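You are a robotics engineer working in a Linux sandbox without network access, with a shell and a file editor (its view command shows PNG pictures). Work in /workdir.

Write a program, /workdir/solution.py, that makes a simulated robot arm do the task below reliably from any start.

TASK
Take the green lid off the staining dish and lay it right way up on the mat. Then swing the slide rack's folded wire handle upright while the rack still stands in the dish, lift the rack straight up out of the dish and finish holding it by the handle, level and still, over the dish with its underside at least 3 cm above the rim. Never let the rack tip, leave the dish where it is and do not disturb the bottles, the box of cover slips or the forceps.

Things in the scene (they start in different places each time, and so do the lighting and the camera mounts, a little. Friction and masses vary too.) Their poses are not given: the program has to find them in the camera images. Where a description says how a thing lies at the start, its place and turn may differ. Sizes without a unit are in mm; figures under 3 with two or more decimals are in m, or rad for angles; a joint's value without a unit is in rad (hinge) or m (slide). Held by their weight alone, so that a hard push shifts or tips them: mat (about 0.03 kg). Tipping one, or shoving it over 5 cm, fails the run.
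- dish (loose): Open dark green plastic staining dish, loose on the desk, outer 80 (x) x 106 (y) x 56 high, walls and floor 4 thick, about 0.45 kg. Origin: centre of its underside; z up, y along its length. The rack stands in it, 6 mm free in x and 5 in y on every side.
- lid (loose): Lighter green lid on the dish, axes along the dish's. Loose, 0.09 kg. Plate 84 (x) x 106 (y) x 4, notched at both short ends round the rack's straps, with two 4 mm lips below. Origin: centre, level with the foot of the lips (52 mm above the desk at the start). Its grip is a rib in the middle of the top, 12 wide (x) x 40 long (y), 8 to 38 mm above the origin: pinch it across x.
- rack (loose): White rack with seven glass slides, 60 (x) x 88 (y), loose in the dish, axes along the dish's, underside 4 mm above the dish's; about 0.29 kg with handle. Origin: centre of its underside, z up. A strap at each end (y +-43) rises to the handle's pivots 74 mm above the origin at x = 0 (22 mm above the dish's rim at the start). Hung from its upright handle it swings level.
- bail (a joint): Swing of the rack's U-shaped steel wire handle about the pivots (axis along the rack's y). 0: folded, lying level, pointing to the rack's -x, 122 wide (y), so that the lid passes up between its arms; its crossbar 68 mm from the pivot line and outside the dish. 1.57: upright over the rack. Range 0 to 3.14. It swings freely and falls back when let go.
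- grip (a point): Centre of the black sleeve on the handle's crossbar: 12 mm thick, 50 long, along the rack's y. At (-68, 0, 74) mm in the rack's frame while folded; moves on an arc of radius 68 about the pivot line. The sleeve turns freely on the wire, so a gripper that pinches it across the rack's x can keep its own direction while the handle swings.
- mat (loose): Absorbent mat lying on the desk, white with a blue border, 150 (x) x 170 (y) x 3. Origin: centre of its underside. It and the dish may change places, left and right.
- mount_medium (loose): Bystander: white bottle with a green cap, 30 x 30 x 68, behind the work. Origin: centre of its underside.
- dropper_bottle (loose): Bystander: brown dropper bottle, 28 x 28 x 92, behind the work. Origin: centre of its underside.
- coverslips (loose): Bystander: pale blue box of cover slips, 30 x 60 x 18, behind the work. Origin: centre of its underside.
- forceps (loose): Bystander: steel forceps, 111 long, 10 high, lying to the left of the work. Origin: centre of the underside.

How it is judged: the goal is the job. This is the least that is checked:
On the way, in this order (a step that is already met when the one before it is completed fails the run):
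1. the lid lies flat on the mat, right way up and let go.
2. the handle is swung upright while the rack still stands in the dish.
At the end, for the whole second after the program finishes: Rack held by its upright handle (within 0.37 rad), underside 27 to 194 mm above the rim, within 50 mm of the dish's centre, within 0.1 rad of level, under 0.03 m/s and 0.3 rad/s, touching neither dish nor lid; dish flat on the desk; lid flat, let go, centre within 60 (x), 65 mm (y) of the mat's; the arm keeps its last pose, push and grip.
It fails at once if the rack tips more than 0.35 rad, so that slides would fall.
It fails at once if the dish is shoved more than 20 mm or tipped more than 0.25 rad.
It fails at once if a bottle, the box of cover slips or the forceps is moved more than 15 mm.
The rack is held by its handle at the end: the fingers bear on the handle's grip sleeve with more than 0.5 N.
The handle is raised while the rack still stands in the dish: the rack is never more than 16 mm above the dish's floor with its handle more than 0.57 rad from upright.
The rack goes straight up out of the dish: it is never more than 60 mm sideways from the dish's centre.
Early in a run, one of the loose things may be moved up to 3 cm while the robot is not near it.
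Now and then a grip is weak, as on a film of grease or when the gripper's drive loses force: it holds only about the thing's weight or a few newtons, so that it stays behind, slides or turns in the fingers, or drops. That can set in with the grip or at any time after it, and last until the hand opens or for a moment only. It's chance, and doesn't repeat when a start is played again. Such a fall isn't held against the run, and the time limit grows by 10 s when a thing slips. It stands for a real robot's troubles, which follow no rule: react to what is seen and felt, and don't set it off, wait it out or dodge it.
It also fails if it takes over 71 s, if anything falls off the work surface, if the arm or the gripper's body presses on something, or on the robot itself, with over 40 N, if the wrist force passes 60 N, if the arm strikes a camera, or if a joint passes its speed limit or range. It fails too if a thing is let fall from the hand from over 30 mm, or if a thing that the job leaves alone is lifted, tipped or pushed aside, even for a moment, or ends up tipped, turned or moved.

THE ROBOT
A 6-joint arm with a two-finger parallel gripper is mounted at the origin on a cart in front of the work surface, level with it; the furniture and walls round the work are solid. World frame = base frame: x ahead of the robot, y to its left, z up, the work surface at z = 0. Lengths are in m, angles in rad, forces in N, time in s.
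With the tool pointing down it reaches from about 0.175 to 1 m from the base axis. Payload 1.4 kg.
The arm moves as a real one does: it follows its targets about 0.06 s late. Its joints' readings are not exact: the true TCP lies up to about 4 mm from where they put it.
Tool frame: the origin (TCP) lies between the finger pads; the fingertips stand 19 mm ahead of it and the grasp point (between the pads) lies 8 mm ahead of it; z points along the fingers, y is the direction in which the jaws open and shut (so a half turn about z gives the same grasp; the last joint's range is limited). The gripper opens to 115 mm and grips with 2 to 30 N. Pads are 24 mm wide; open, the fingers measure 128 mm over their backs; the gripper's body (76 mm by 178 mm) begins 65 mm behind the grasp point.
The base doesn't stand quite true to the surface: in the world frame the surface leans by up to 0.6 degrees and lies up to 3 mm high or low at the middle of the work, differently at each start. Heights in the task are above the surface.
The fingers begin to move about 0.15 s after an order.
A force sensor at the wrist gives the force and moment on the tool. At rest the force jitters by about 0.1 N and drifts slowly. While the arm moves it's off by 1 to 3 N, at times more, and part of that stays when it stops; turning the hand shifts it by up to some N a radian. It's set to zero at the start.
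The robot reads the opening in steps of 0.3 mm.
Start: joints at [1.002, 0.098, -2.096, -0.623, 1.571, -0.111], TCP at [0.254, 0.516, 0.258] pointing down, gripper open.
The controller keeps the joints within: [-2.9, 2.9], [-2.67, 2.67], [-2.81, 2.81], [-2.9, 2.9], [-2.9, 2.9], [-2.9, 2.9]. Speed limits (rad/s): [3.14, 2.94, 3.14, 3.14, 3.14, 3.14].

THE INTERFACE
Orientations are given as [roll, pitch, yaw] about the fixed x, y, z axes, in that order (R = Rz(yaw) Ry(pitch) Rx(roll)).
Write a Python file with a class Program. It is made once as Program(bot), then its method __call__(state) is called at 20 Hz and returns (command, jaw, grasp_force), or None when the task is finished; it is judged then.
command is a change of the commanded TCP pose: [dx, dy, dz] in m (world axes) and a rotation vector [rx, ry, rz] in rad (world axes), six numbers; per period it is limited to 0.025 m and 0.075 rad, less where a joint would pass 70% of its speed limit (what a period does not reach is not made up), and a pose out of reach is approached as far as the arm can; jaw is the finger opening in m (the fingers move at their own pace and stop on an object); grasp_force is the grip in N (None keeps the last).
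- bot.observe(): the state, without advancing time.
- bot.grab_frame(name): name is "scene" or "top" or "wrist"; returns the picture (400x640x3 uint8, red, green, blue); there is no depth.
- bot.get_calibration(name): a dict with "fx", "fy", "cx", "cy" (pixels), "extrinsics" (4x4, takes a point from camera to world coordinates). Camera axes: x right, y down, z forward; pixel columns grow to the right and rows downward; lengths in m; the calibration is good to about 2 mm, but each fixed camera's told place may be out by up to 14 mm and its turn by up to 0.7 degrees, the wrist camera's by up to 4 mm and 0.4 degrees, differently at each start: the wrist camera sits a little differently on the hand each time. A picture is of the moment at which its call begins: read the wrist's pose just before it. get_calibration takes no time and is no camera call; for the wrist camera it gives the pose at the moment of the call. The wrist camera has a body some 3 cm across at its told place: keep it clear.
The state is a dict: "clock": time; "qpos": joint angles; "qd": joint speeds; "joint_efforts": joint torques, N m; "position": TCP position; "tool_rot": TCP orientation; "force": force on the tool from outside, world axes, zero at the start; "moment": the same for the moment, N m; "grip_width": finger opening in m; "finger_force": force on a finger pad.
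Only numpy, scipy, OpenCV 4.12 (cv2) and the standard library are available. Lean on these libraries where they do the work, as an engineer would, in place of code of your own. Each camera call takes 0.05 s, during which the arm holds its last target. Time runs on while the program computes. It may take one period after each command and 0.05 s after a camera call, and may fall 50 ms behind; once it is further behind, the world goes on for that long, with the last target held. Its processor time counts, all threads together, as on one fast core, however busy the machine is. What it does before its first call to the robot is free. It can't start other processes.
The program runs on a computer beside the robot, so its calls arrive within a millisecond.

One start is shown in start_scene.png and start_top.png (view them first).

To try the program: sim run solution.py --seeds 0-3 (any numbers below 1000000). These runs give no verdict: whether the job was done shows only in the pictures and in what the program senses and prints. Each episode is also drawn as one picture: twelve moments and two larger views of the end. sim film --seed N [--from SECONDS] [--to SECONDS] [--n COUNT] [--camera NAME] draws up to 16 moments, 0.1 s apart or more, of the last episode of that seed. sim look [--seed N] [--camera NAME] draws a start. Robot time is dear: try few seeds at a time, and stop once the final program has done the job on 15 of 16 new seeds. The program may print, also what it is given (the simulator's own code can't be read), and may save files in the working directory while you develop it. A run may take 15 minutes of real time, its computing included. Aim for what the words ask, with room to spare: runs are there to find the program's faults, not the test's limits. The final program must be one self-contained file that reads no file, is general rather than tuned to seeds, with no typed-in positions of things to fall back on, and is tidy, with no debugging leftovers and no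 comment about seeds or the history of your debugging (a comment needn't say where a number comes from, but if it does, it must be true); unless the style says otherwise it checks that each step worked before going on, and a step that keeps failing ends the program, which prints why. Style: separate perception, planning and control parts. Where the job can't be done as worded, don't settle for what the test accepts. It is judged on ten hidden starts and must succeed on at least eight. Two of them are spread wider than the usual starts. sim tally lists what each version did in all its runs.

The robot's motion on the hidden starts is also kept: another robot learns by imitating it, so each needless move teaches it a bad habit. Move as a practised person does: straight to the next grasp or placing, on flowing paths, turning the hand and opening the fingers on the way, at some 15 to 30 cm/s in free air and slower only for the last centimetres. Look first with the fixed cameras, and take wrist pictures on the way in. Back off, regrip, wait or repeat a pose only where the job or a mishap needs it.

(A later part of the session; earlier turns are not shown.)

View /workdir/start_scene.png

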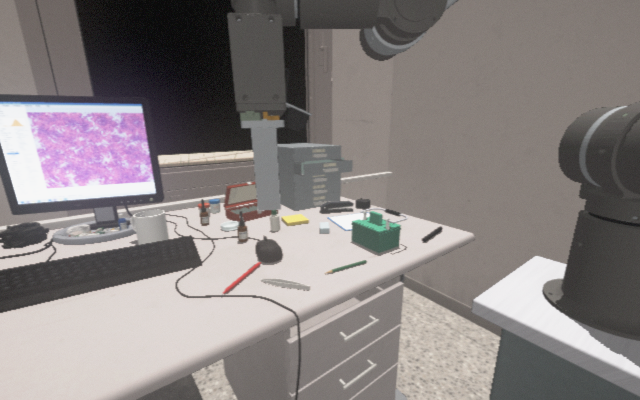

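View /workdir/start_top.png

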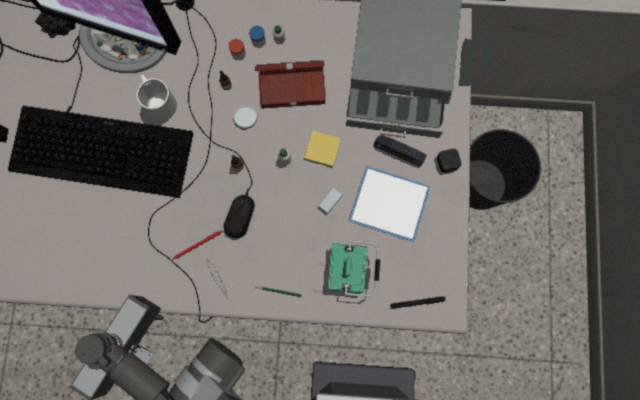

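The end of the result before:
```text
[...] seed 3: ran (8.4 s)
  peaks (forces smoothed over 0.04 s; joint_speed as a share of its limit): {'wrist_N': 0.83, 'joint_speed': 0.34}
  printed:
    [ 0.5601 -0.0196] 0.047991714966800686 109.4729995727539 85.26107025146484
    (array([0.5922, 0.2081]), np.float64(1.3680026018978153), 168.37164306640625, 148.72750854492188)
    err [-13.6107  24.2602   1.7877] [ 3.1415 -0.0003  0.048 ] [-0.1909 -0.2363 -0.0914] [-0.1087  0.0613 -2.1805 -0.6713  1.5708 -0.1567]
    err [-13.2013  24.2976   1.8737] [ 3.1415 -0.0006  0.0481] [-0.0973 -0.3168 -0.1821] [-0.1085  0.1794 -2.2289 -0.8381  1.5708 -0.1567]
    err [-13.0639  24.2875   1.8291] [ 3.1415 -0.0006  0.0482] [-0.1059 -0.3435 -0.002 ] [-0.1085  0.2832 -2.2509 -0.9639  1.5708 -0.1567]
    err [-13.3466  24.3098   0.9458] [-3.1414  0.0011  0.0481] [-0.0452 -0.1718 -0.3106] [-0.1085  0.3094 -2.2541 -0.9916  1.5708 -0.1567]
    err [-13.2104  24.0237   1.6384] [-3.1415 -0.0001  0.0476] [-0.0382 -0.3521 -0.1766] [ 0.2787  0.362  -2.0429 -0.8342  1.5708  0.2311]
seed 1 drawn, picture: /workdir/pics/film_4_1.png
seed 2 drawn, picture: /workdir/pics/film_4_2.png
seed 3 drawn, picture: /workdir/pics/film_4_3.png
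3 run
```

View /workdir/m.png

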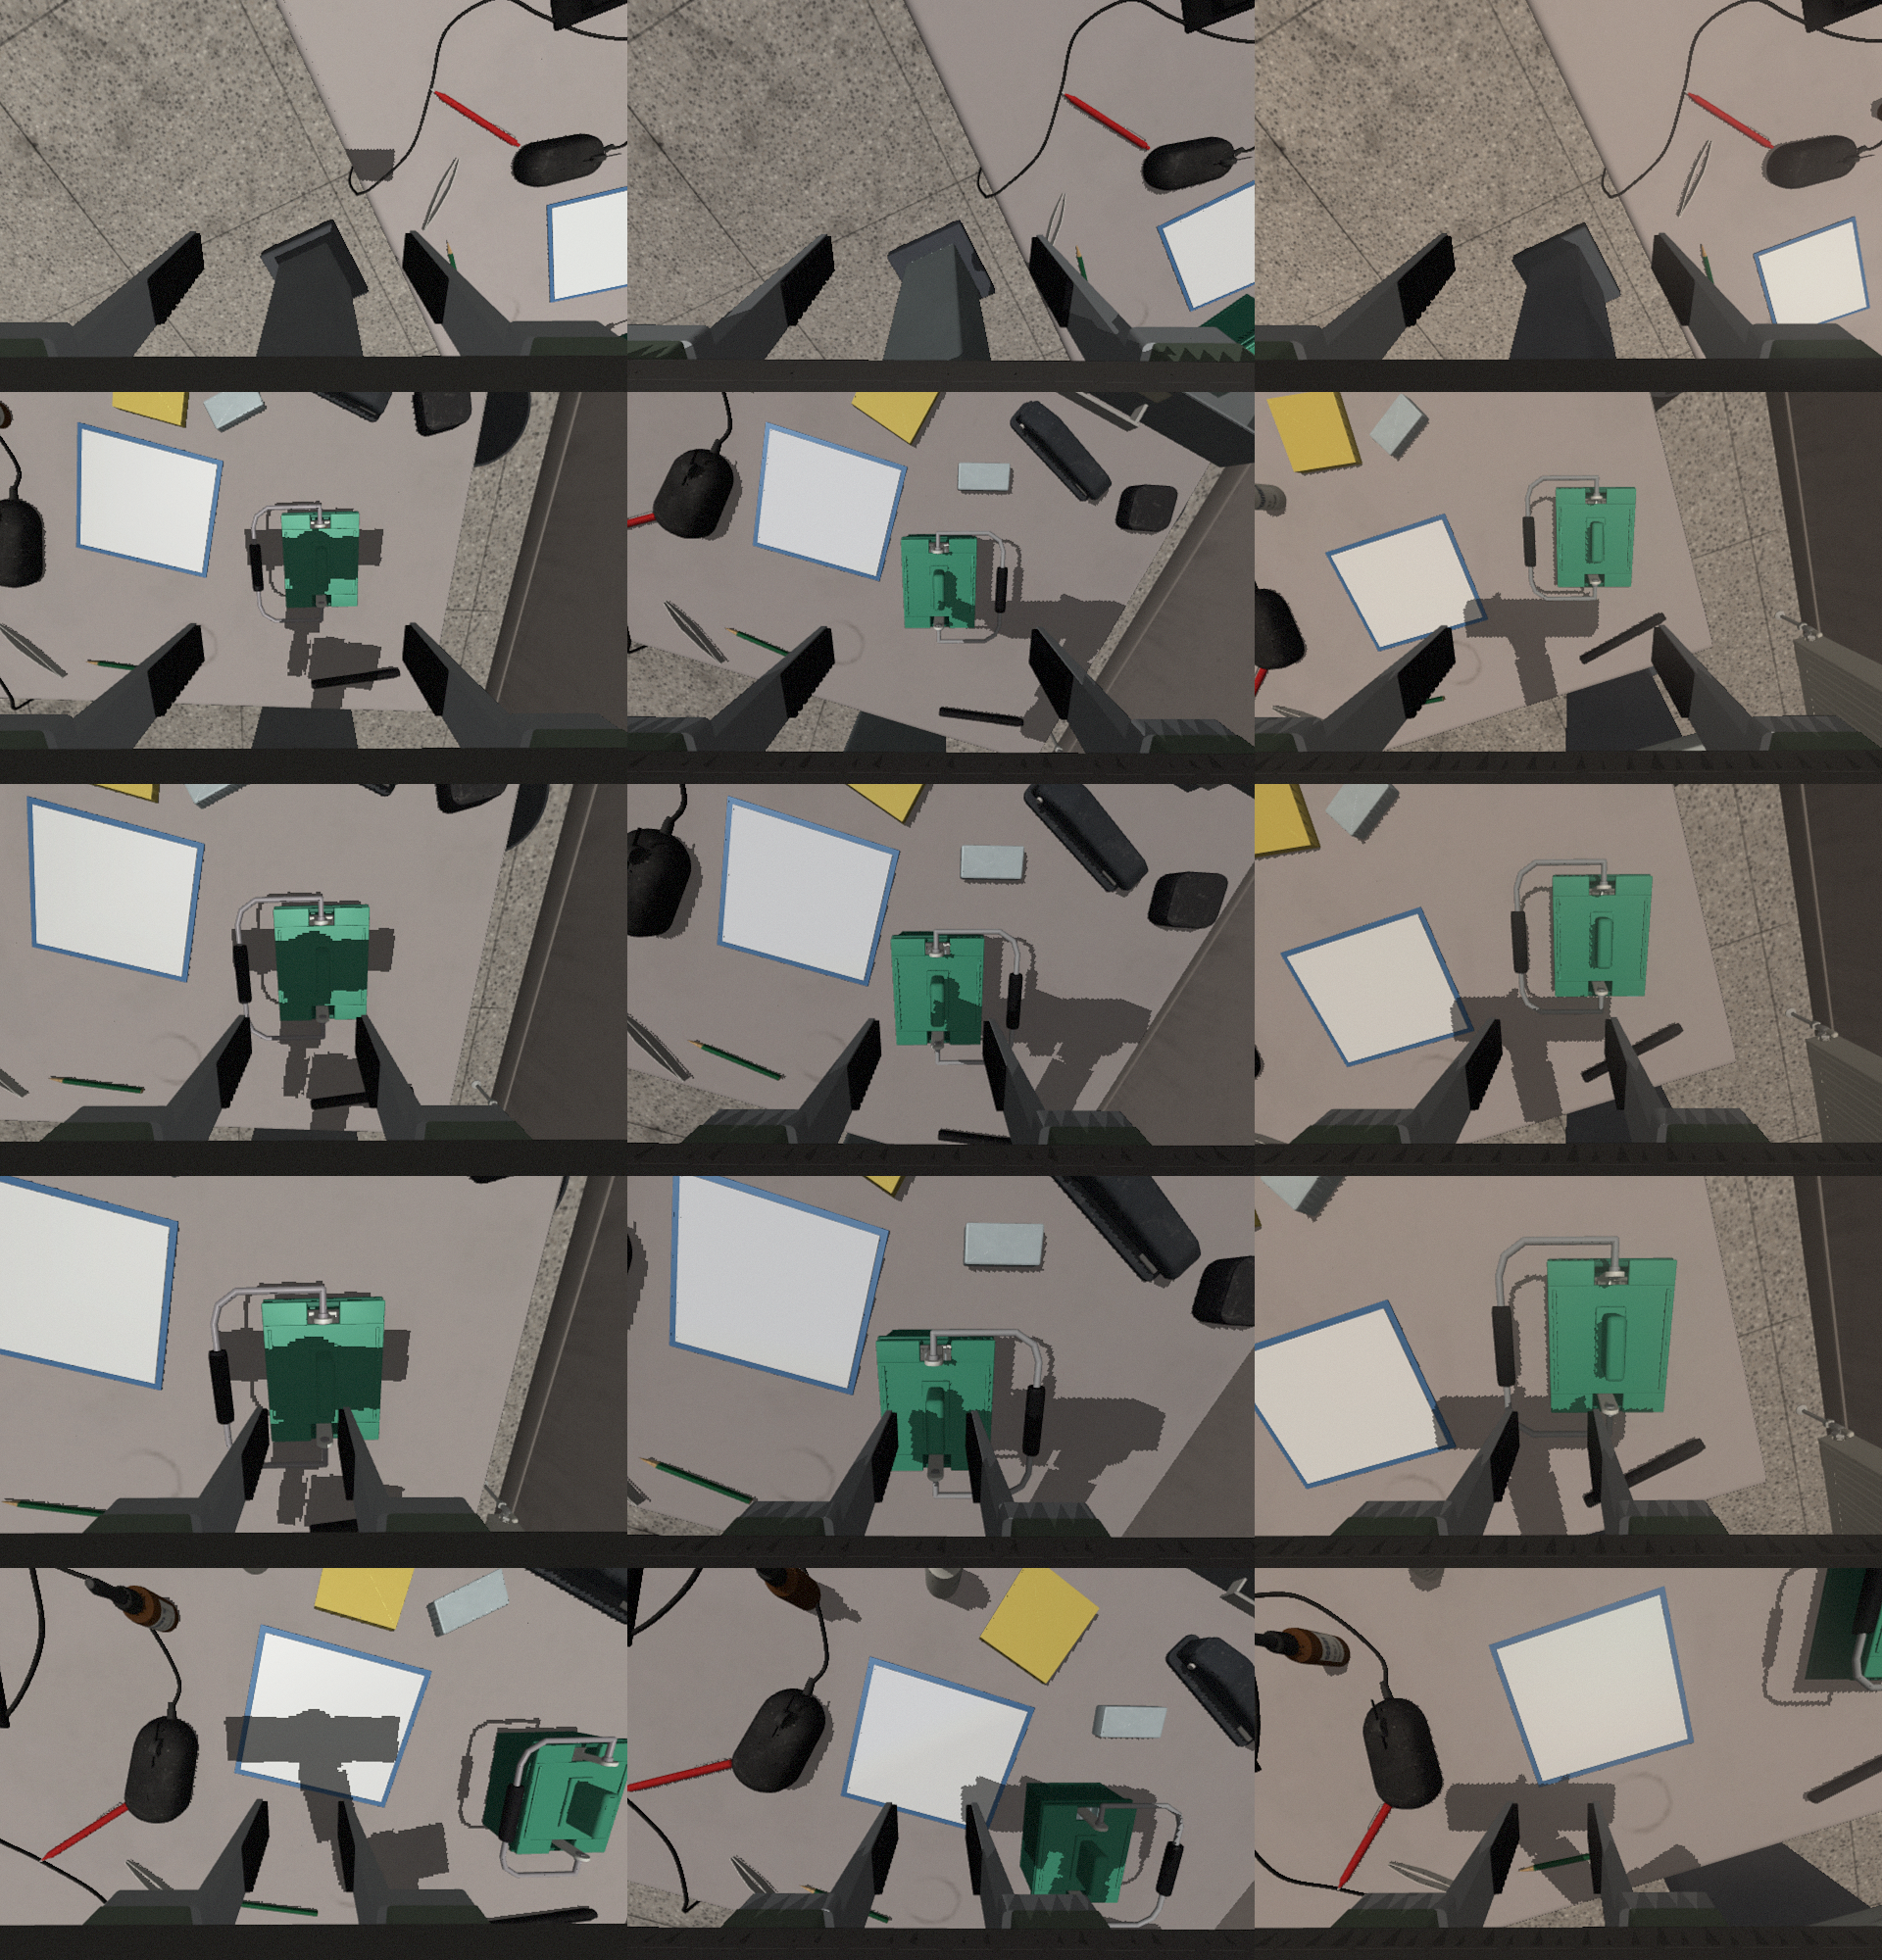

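```bash
cd /workdir; python3 -c "
import cv2,numpy as np,pickle
from scipy.spatial.transform import Rotation as R
np.set_printoptions(precision=4,suppress=True)
rows=[]
for k in range(3):
    L,tr=pickle.load(open(f'dev/p1_{k}.pkl','rb'))
    for n,t,st,c,im in L:
        if n=='wrist' and t in('start','18'):
            T=np.eye(4);T[:3,:3]=R.from_euler('xyz',st['tool_rot']).as_matrix();T[:3,3]=st['position']
            H=np.linalg.inv(T)@c['extrinsics']; print(k,t,H[:3,3],R.from_matrix(H[:3,:3]).as_euler('xyz',degrees=True),c['fx'],c['cx'],c['cy'],st['grip_width'])
        if n=='wrist' and t=='start':
            g=(255*(im[225:385,130:510]/255.)**.5).astype(np.uint8)
            rows.append(cv2.resize(g,None,fx=4,fy=4,interpolation=cv2.INTER_NEAREST))
    print([ (round(s['clock'],2),round(s['grip_width']*1000,1)) for s in tr[44:62]])
cv2.imwrite('m.png',np.vstack(rows)[...,::-1])
rows=[]
for k in range(3):
    L,tr=pickle.load(open(f'dev/p1_{k}.pkl','rb'))
    rows.append(np.vstack([cv2.resize((255*(im[60:320,210:450]/255.)**.7).astype(np.uint8),None,fx=2.6,fy=2.6,interpolation=cv2.INTER_CUBIC) for n,t,st,c,im in L if t in('18','135')]))
cv2.imwrite('m2.png',np.hstack(rows)[...,::-1])
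"
```

View /workdir/m.png

View /workdir/m2.png

```text
0 start [ 0.0747  0.0079 -0.1302] [-15.8312  -0.0247  89.9694] 287.3899794166354 321.76704747085495 201.2168449063136 0.11520399999999999
0 18 [ 0.0747  0.0079 -0.1302] [-15.8314  -0.0253  89.9693] 287.3899794166354 321.76704747085495 201.2168449063136 0.060030999999999994
[(2.35, 114.9), (2.4, 114.9), (2.5, 114.9), (2.55, 114.9), (2.6, 114.9), (2.65, 111.4), (2.7, 105.1), (2.75, 97.9), (2.8, 89.9), (2.85, 82.2), (2.9, 74.3), (2.95, 66.3), (3.0, 62.1), (3.05, 60.7), (3.1, 60.4), (3.15, 60.0), (3.2, 60.0), (3.25, 60.0)]
1 start [ 0.0747  0.0079 -0.1302] [-15.8336  -0.0249  89.9681] 287.3899794166354 321.76704747085495 201.2168449063136 0.11520399999999999
1 18 [ 0.0747  0.0079 -0.1302] [-15.8343  -0.0259  89.9696] 287.3899794166354 321.76704747085495 201.2168449063136 0.060030999999999994
[(2.35, 114.9), (2.4, 114.9), (2.5, 114.9), (2.55, 114.9), (2.6, 114.9), (2.65, 111.4), (2.7, 105.1), (2.75, 97.9), (2.8, 89.9), (2.85, 82.2), (2.9, 74.3), (2.95, 66.3), (3.0, 62.1), (3.05, 60.7), (3.1, 60.4), (3.15, 60.0), (3.2, 60.0), (3.25, 60.0)]
2 start [ 0.0747  0.0079 -0.1302] [-15.8294  -0.0261  89.9689] 287.3899794166354 321.76704747085495 201.2168449063136 0.11520399999999999
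2 18 [ 0.0747  0.0079 -0.1302] [-15.8314  -0.0238  89.9696] 287.3899794166354 321.76704747085495 201.2168449063136 0.060030999999999994
[(2.35, 114.9), (2.4, 114.9), (2.5, 114.9), (2.55, 114.9), (2.6, 114.9), (2.65, 111.4), (2.7, 105.1), (2.75, 97.9), (2.8, 89.9), (2.85, 82.2), (2.9, 74.3), (2.95, 66.3), (3.0, 62.1), (3.05, 60.7), (3.1, 60.4), (3.15, 60.0), (3.2, 60.0), (3.25, 60.0)]
```

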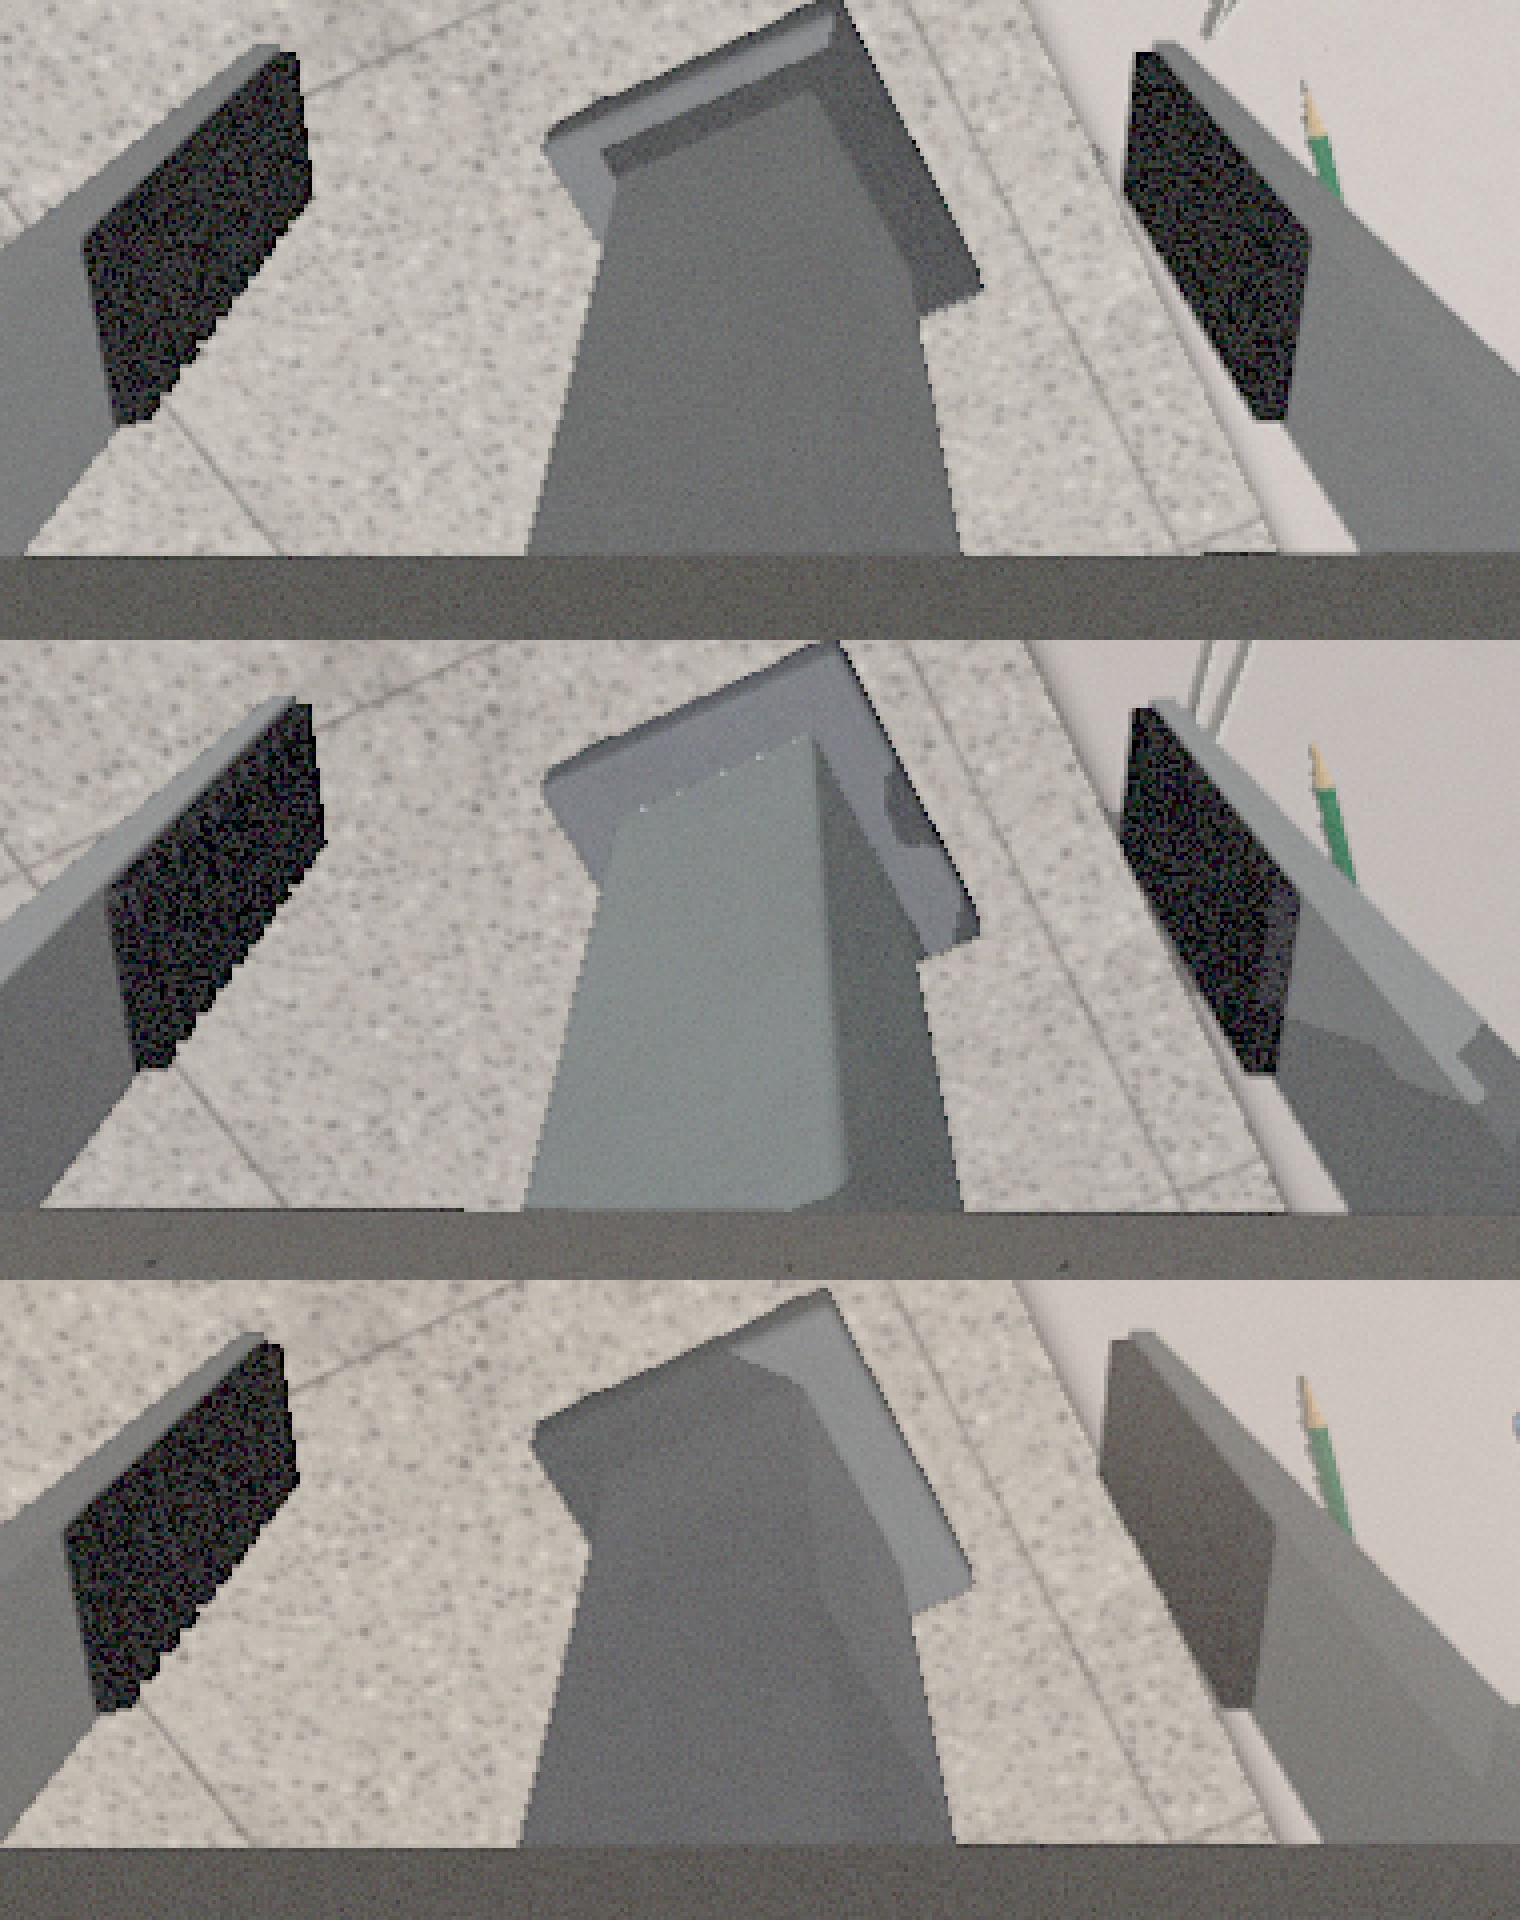

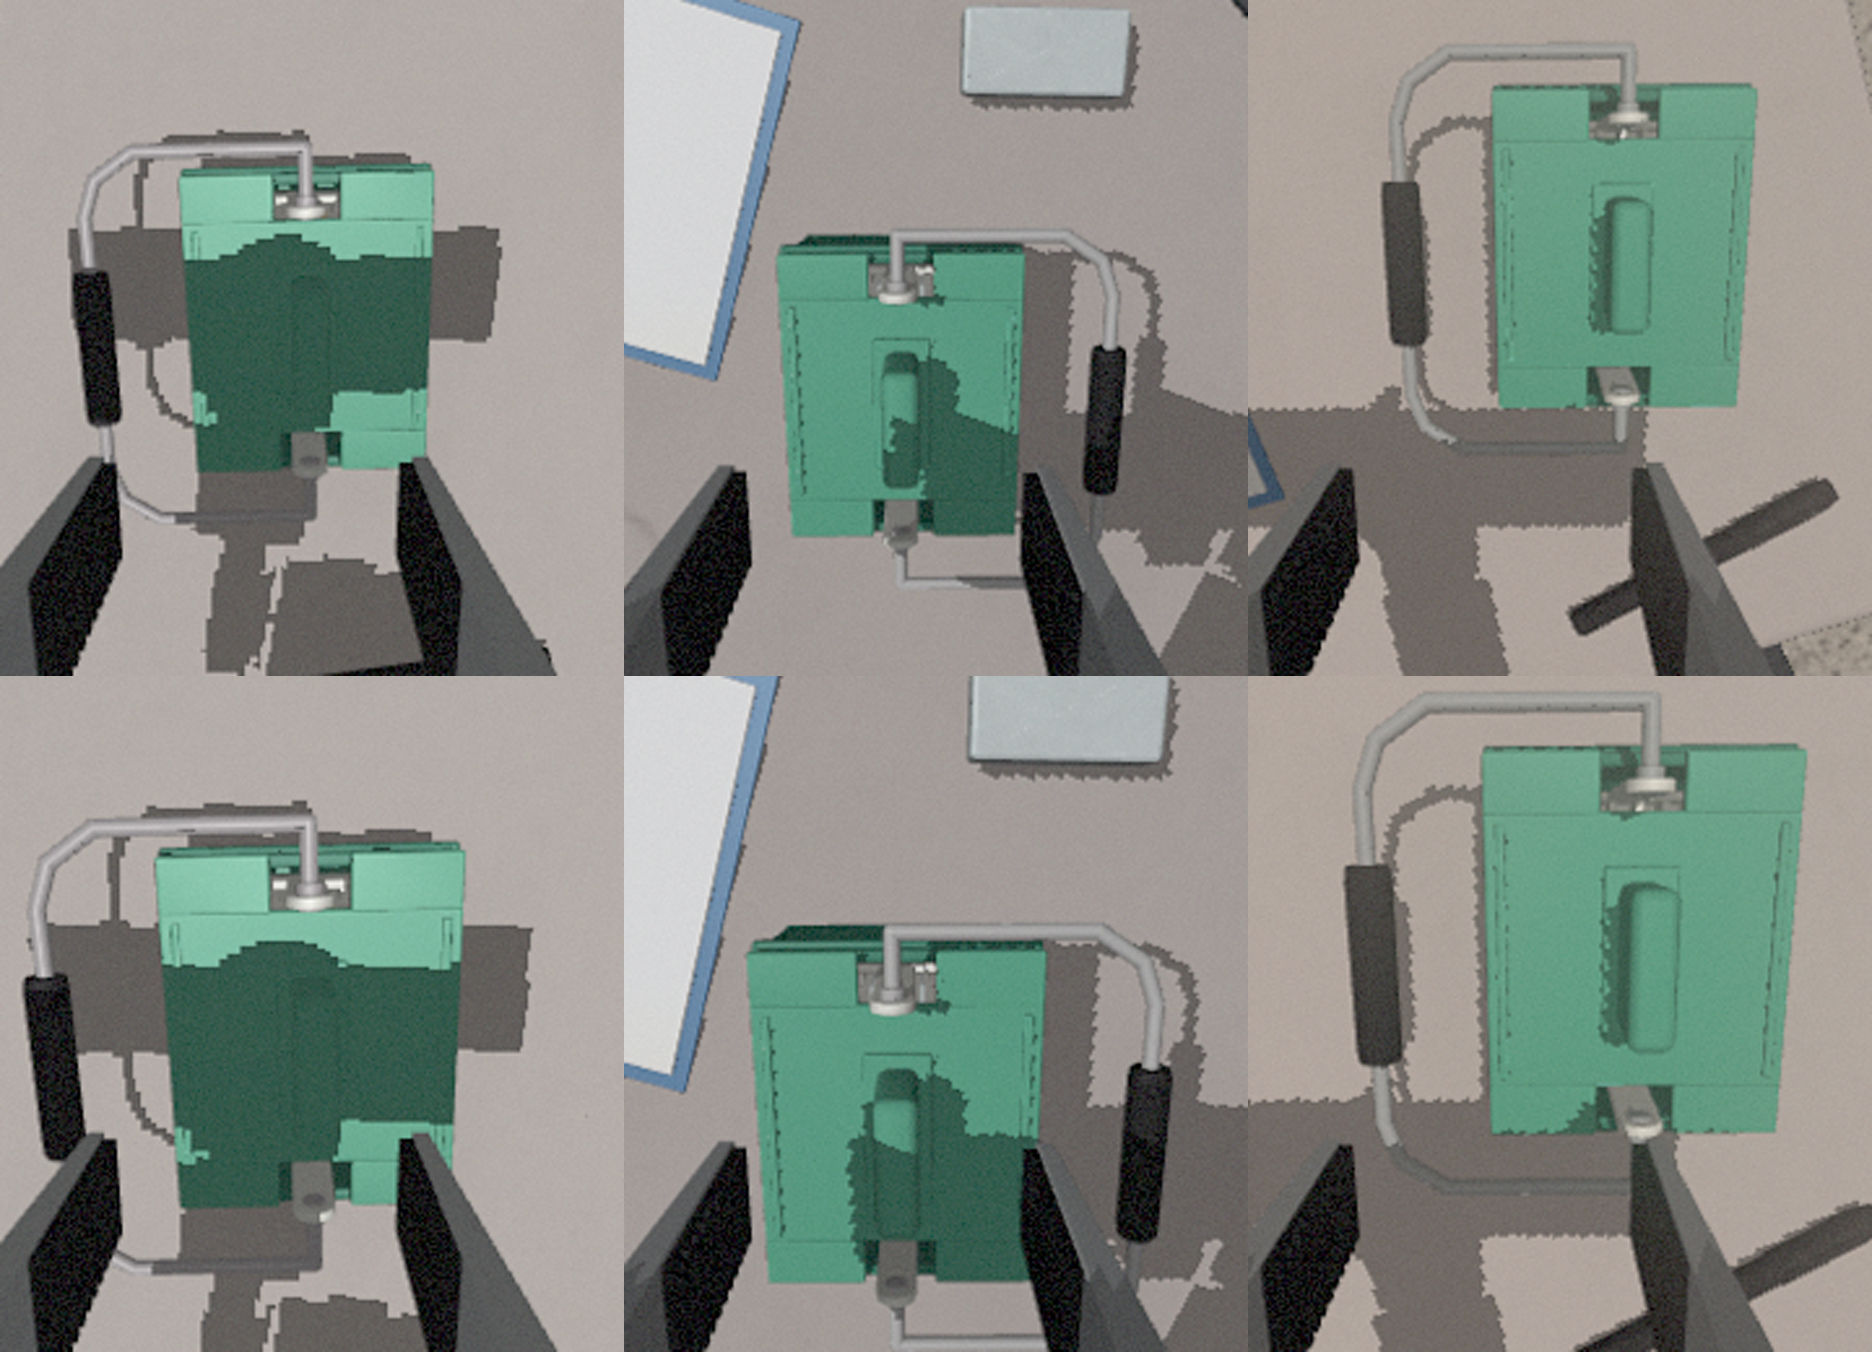

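```bash
cd /workdir; cat > dev/padfit.py <<'E'
import numpy as np,cv2,pickle,itertools
from scipy.spatial.transform import Rotation as R
from scipy.optimize import least_squares
np.set_printoptions(precision=2,suppress=True,linewidth=150)
data=[]
for k in range(3):
    L,tr=pickle.load(open(f'dev/p1_{k}.pkl','rb'))
    for n,t,st,c,im in L:
        if n=='wrist':
            T=np.eye(4);T[:3,:3]=R.from_euler('xyz',st['tool_rot']).as_matrix();T[:3,3]=st['position']
            H=np.linalg.inv(T)@c['extrinsics']
            data.append((k,st['grip_width'],np.sqrt(cv2.GaussianBlur(im.astype(np.float32).mean(2),(0,0),.7)+8),im))
def proj(P,e):
    Rc=R.from_rotvec(np.radians(e[3:])).as_matrix()@H[:3,:3]; q=(P-H[:3,3]-e[:3]/1000)@Rc
    return q[:,:2]/q[:,2:]*c['fx']+[c['cx'],c['cy']]
c=L[1][3]
def pad(g,w,s):
    a,zt,zb,t,dy=g/1000
    return np.array([[x,s*y,z] for x in(-a,a) for y in(w/2+dy,w/2+t) for z in(zb,zt)])
x=np.r_[11.5,18.5,-18,2.5,0,np.zeros(18)]
for rng in (10,6,3,2):
    M=[]
    for k,w,ch,im in data:
        for s in(-1,1):
            uv=proj(pad(x[:5],w,s),x[5+6*k:11+6*k]); h=cv2.convexHull(uv.astype(np.float32),returnPoints=False)[:,0]
            I=[];J=[];U=[];N=[]
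            for i,j in zip(h,np.roll(h,-1)):
                d=uv[j]-uv[i];l=np.hypot(*d);n=np.array([d[1],-d[0]])/l
                m=max(1,int(l/3))
                for u in (np.arange(m)+.5)/m: I.append(i);J.append(j);U.append(u);N.append(n)
            I,J,U,N=map(np.array,(I,J,U,N)); p=uv[I]*(1-U[:,None])+uv[J]*U[:,None]
            o=np.arange(-rng-1,rng+1.01,.25); g=(p[:,None]+N[:,None]*o[None,:,None]).astype(np.float32)
            pr=cv2.remap(ch,g[...,0],g[...,1],cv2.INTER_LINEAR); gr=pr[:,6:]-pr[:,:-6]; b=gr.argmax(1)
            M.append((k,w,s,I,J,U,N,p+N*o[3:-3][b][:,None]))
    def res(x):
        r=[]
        for k,w,s,I,J,U,N,q in M:
            uv=proj(pad(x[:5],w,s),x[5+6*k:11+6*k]); p=uv[I]*(1-U[:,None])+uv[J]*U[:,None]; r.append(((p-q)*N).sum(1))
        r=np.concatenate(r); r=np.sign(r)*np.sqrt(np.log1p((r/.5)**2))*.3
        return np.r_[r,(x[5:].reshape(3,6)/[2,2,2,.2,.2,.2]).ravel()]
    s=least_squares(res,x);x=s.x;print(x[:5],np.median(abs(s.fun)));print(x[5:].reshape(3,6))
out=[]
for k,w,ch,im in data[::3]:
    v=cv2.resize((255*(im[225:345,130:510]/255.)**.5).astype(np.uint8),None,fx=4,fy=4,interpolation=cv2.INTER_CUBIC)
    for s in(-1,1):
        uv=(proj(pad(x[:5],w,s),x[5+6*k:11+6*k])-[130,225]+.5)*4-.5
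        cv2.polylines(v,[cv2.convexHull(uv.round().astype(np.int32))],True,(255,0,0))
    out.append(v)
cv2.imwrite('m.png',np.vstack(out[:4])[...,::-1])
E
python3 dev/padfit.py
python3 -c "
import pickle,numpy as np
L,_=pickle.load(open('dev/p1_1.pkl','rb'))
im=[l[4] for l in L if l[1]=='mat'][0]
for y in range(225,390,12): print([tuple(im[y:y+3,x:x+3].mean((0,1)).astype(int).tolist()) for x in (415,430,445,470,495)])
"
```

View /workdir/m.png

```text
[ 10.84  17.27 -23.71   2.85   0.  ] 0.17383359122327408
[[-1.56 -0.78  1.34 -0.09 -0.03  0.09]
 [ 1.37 -0.83 -1.1   0.12  0.03 -0.03]
 [ 0.17  1.45 -0.24 -0.27  0.01  0.03]]
[ 10.72  17.07 -28.83   2.89  -0.07] 0.11386702756844798
[[-1.76 -0.86  1.07 -0.12  0.01  0.1 ]
 [ 1.31 -0.87 -1.11  0.13  0.03 -0.05]
 [-0.04  1.99  0.03 -0.13  0.03  0.15]]
[ 10.75  16.86 -29.49   2.76  -0.12] 0.1003064417921243
[[-1.91 -1.01  1.07 -0.16  0.02  0.08]
 [ 1.16 -0.98 -1.12  0.11  0.04 -0.09]
 [-0.16  1.88  0.05 -0.14  0.02  0.11]]
[ 10.77  16.85 -29.5    2.77  -0.11] 0.13137171967433975
[[-1.91 -0.97  1.08 -0.15  0.02  0.09]
 [ 1.18 -0.94 -1.13  0.12  0.04 -0.07]
 [-0.12  1.92  0.04 -0.14  0.02  0.12]]
[(6, 27, 22), (12, 31, 25), (6, 27, 20), (13, 31, 24), (72, 69, 66)]
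[(7, 22, 18), (15, 40, 31), (12, 38, 31), (15, 40, 30), (16, 40, 31)]
[(7, 22, 16), (27, 61, 49), (28, 63, 49), (67, 66, 62), (26, 62, 48)]
[(9, 22, 17), (29, 62, 49), (25, 61, 47), (36, 59, 50), (25, 62, 47)]
[(9, 24, 18), (28, 63, 49), (28, 64, 50), (26, 60, 47), (26, 62, 49)]
[(8, 27, 19), (27, 63, 49), (26, 61, 47), (17, 41, 32), (24, 60, 47)]
[(13, 32, 25), (58, 127, 100), (28, 63, 49), (16, 36, 28), (27, 62, 48)]
[(36, 86, 67), (56, 125, 97), (27, 62, 48), (16, 36, 27), (57, 126, 99)]
[(44, 101, 79), (49, 111, 87), (28, 63, 49), (15, 37, 30), (57, 126, 99)]
[(62, 65, 64), (63, 66, 66), (62, 64, 63), (26, 56, 44), (57, 125, 99)]
[(55, 55, 56), (63, 64, 64), (54, 56, 56), (48, 50, 50), (136, 128, 124)]
[(32, 36, 32), (32, 36, 29), (33, 36, 30), (32, 36, 30), (87, 81, 80)]
[(31, 30, 28), (30, 28, 27), (32, 31, 28), (30, 28, 26), (33, 31, 29)]
[(32, 30, 28), (33, 31, 31), (32, 31, 28), (33, 30, 29), (32, 29, 28)]
```

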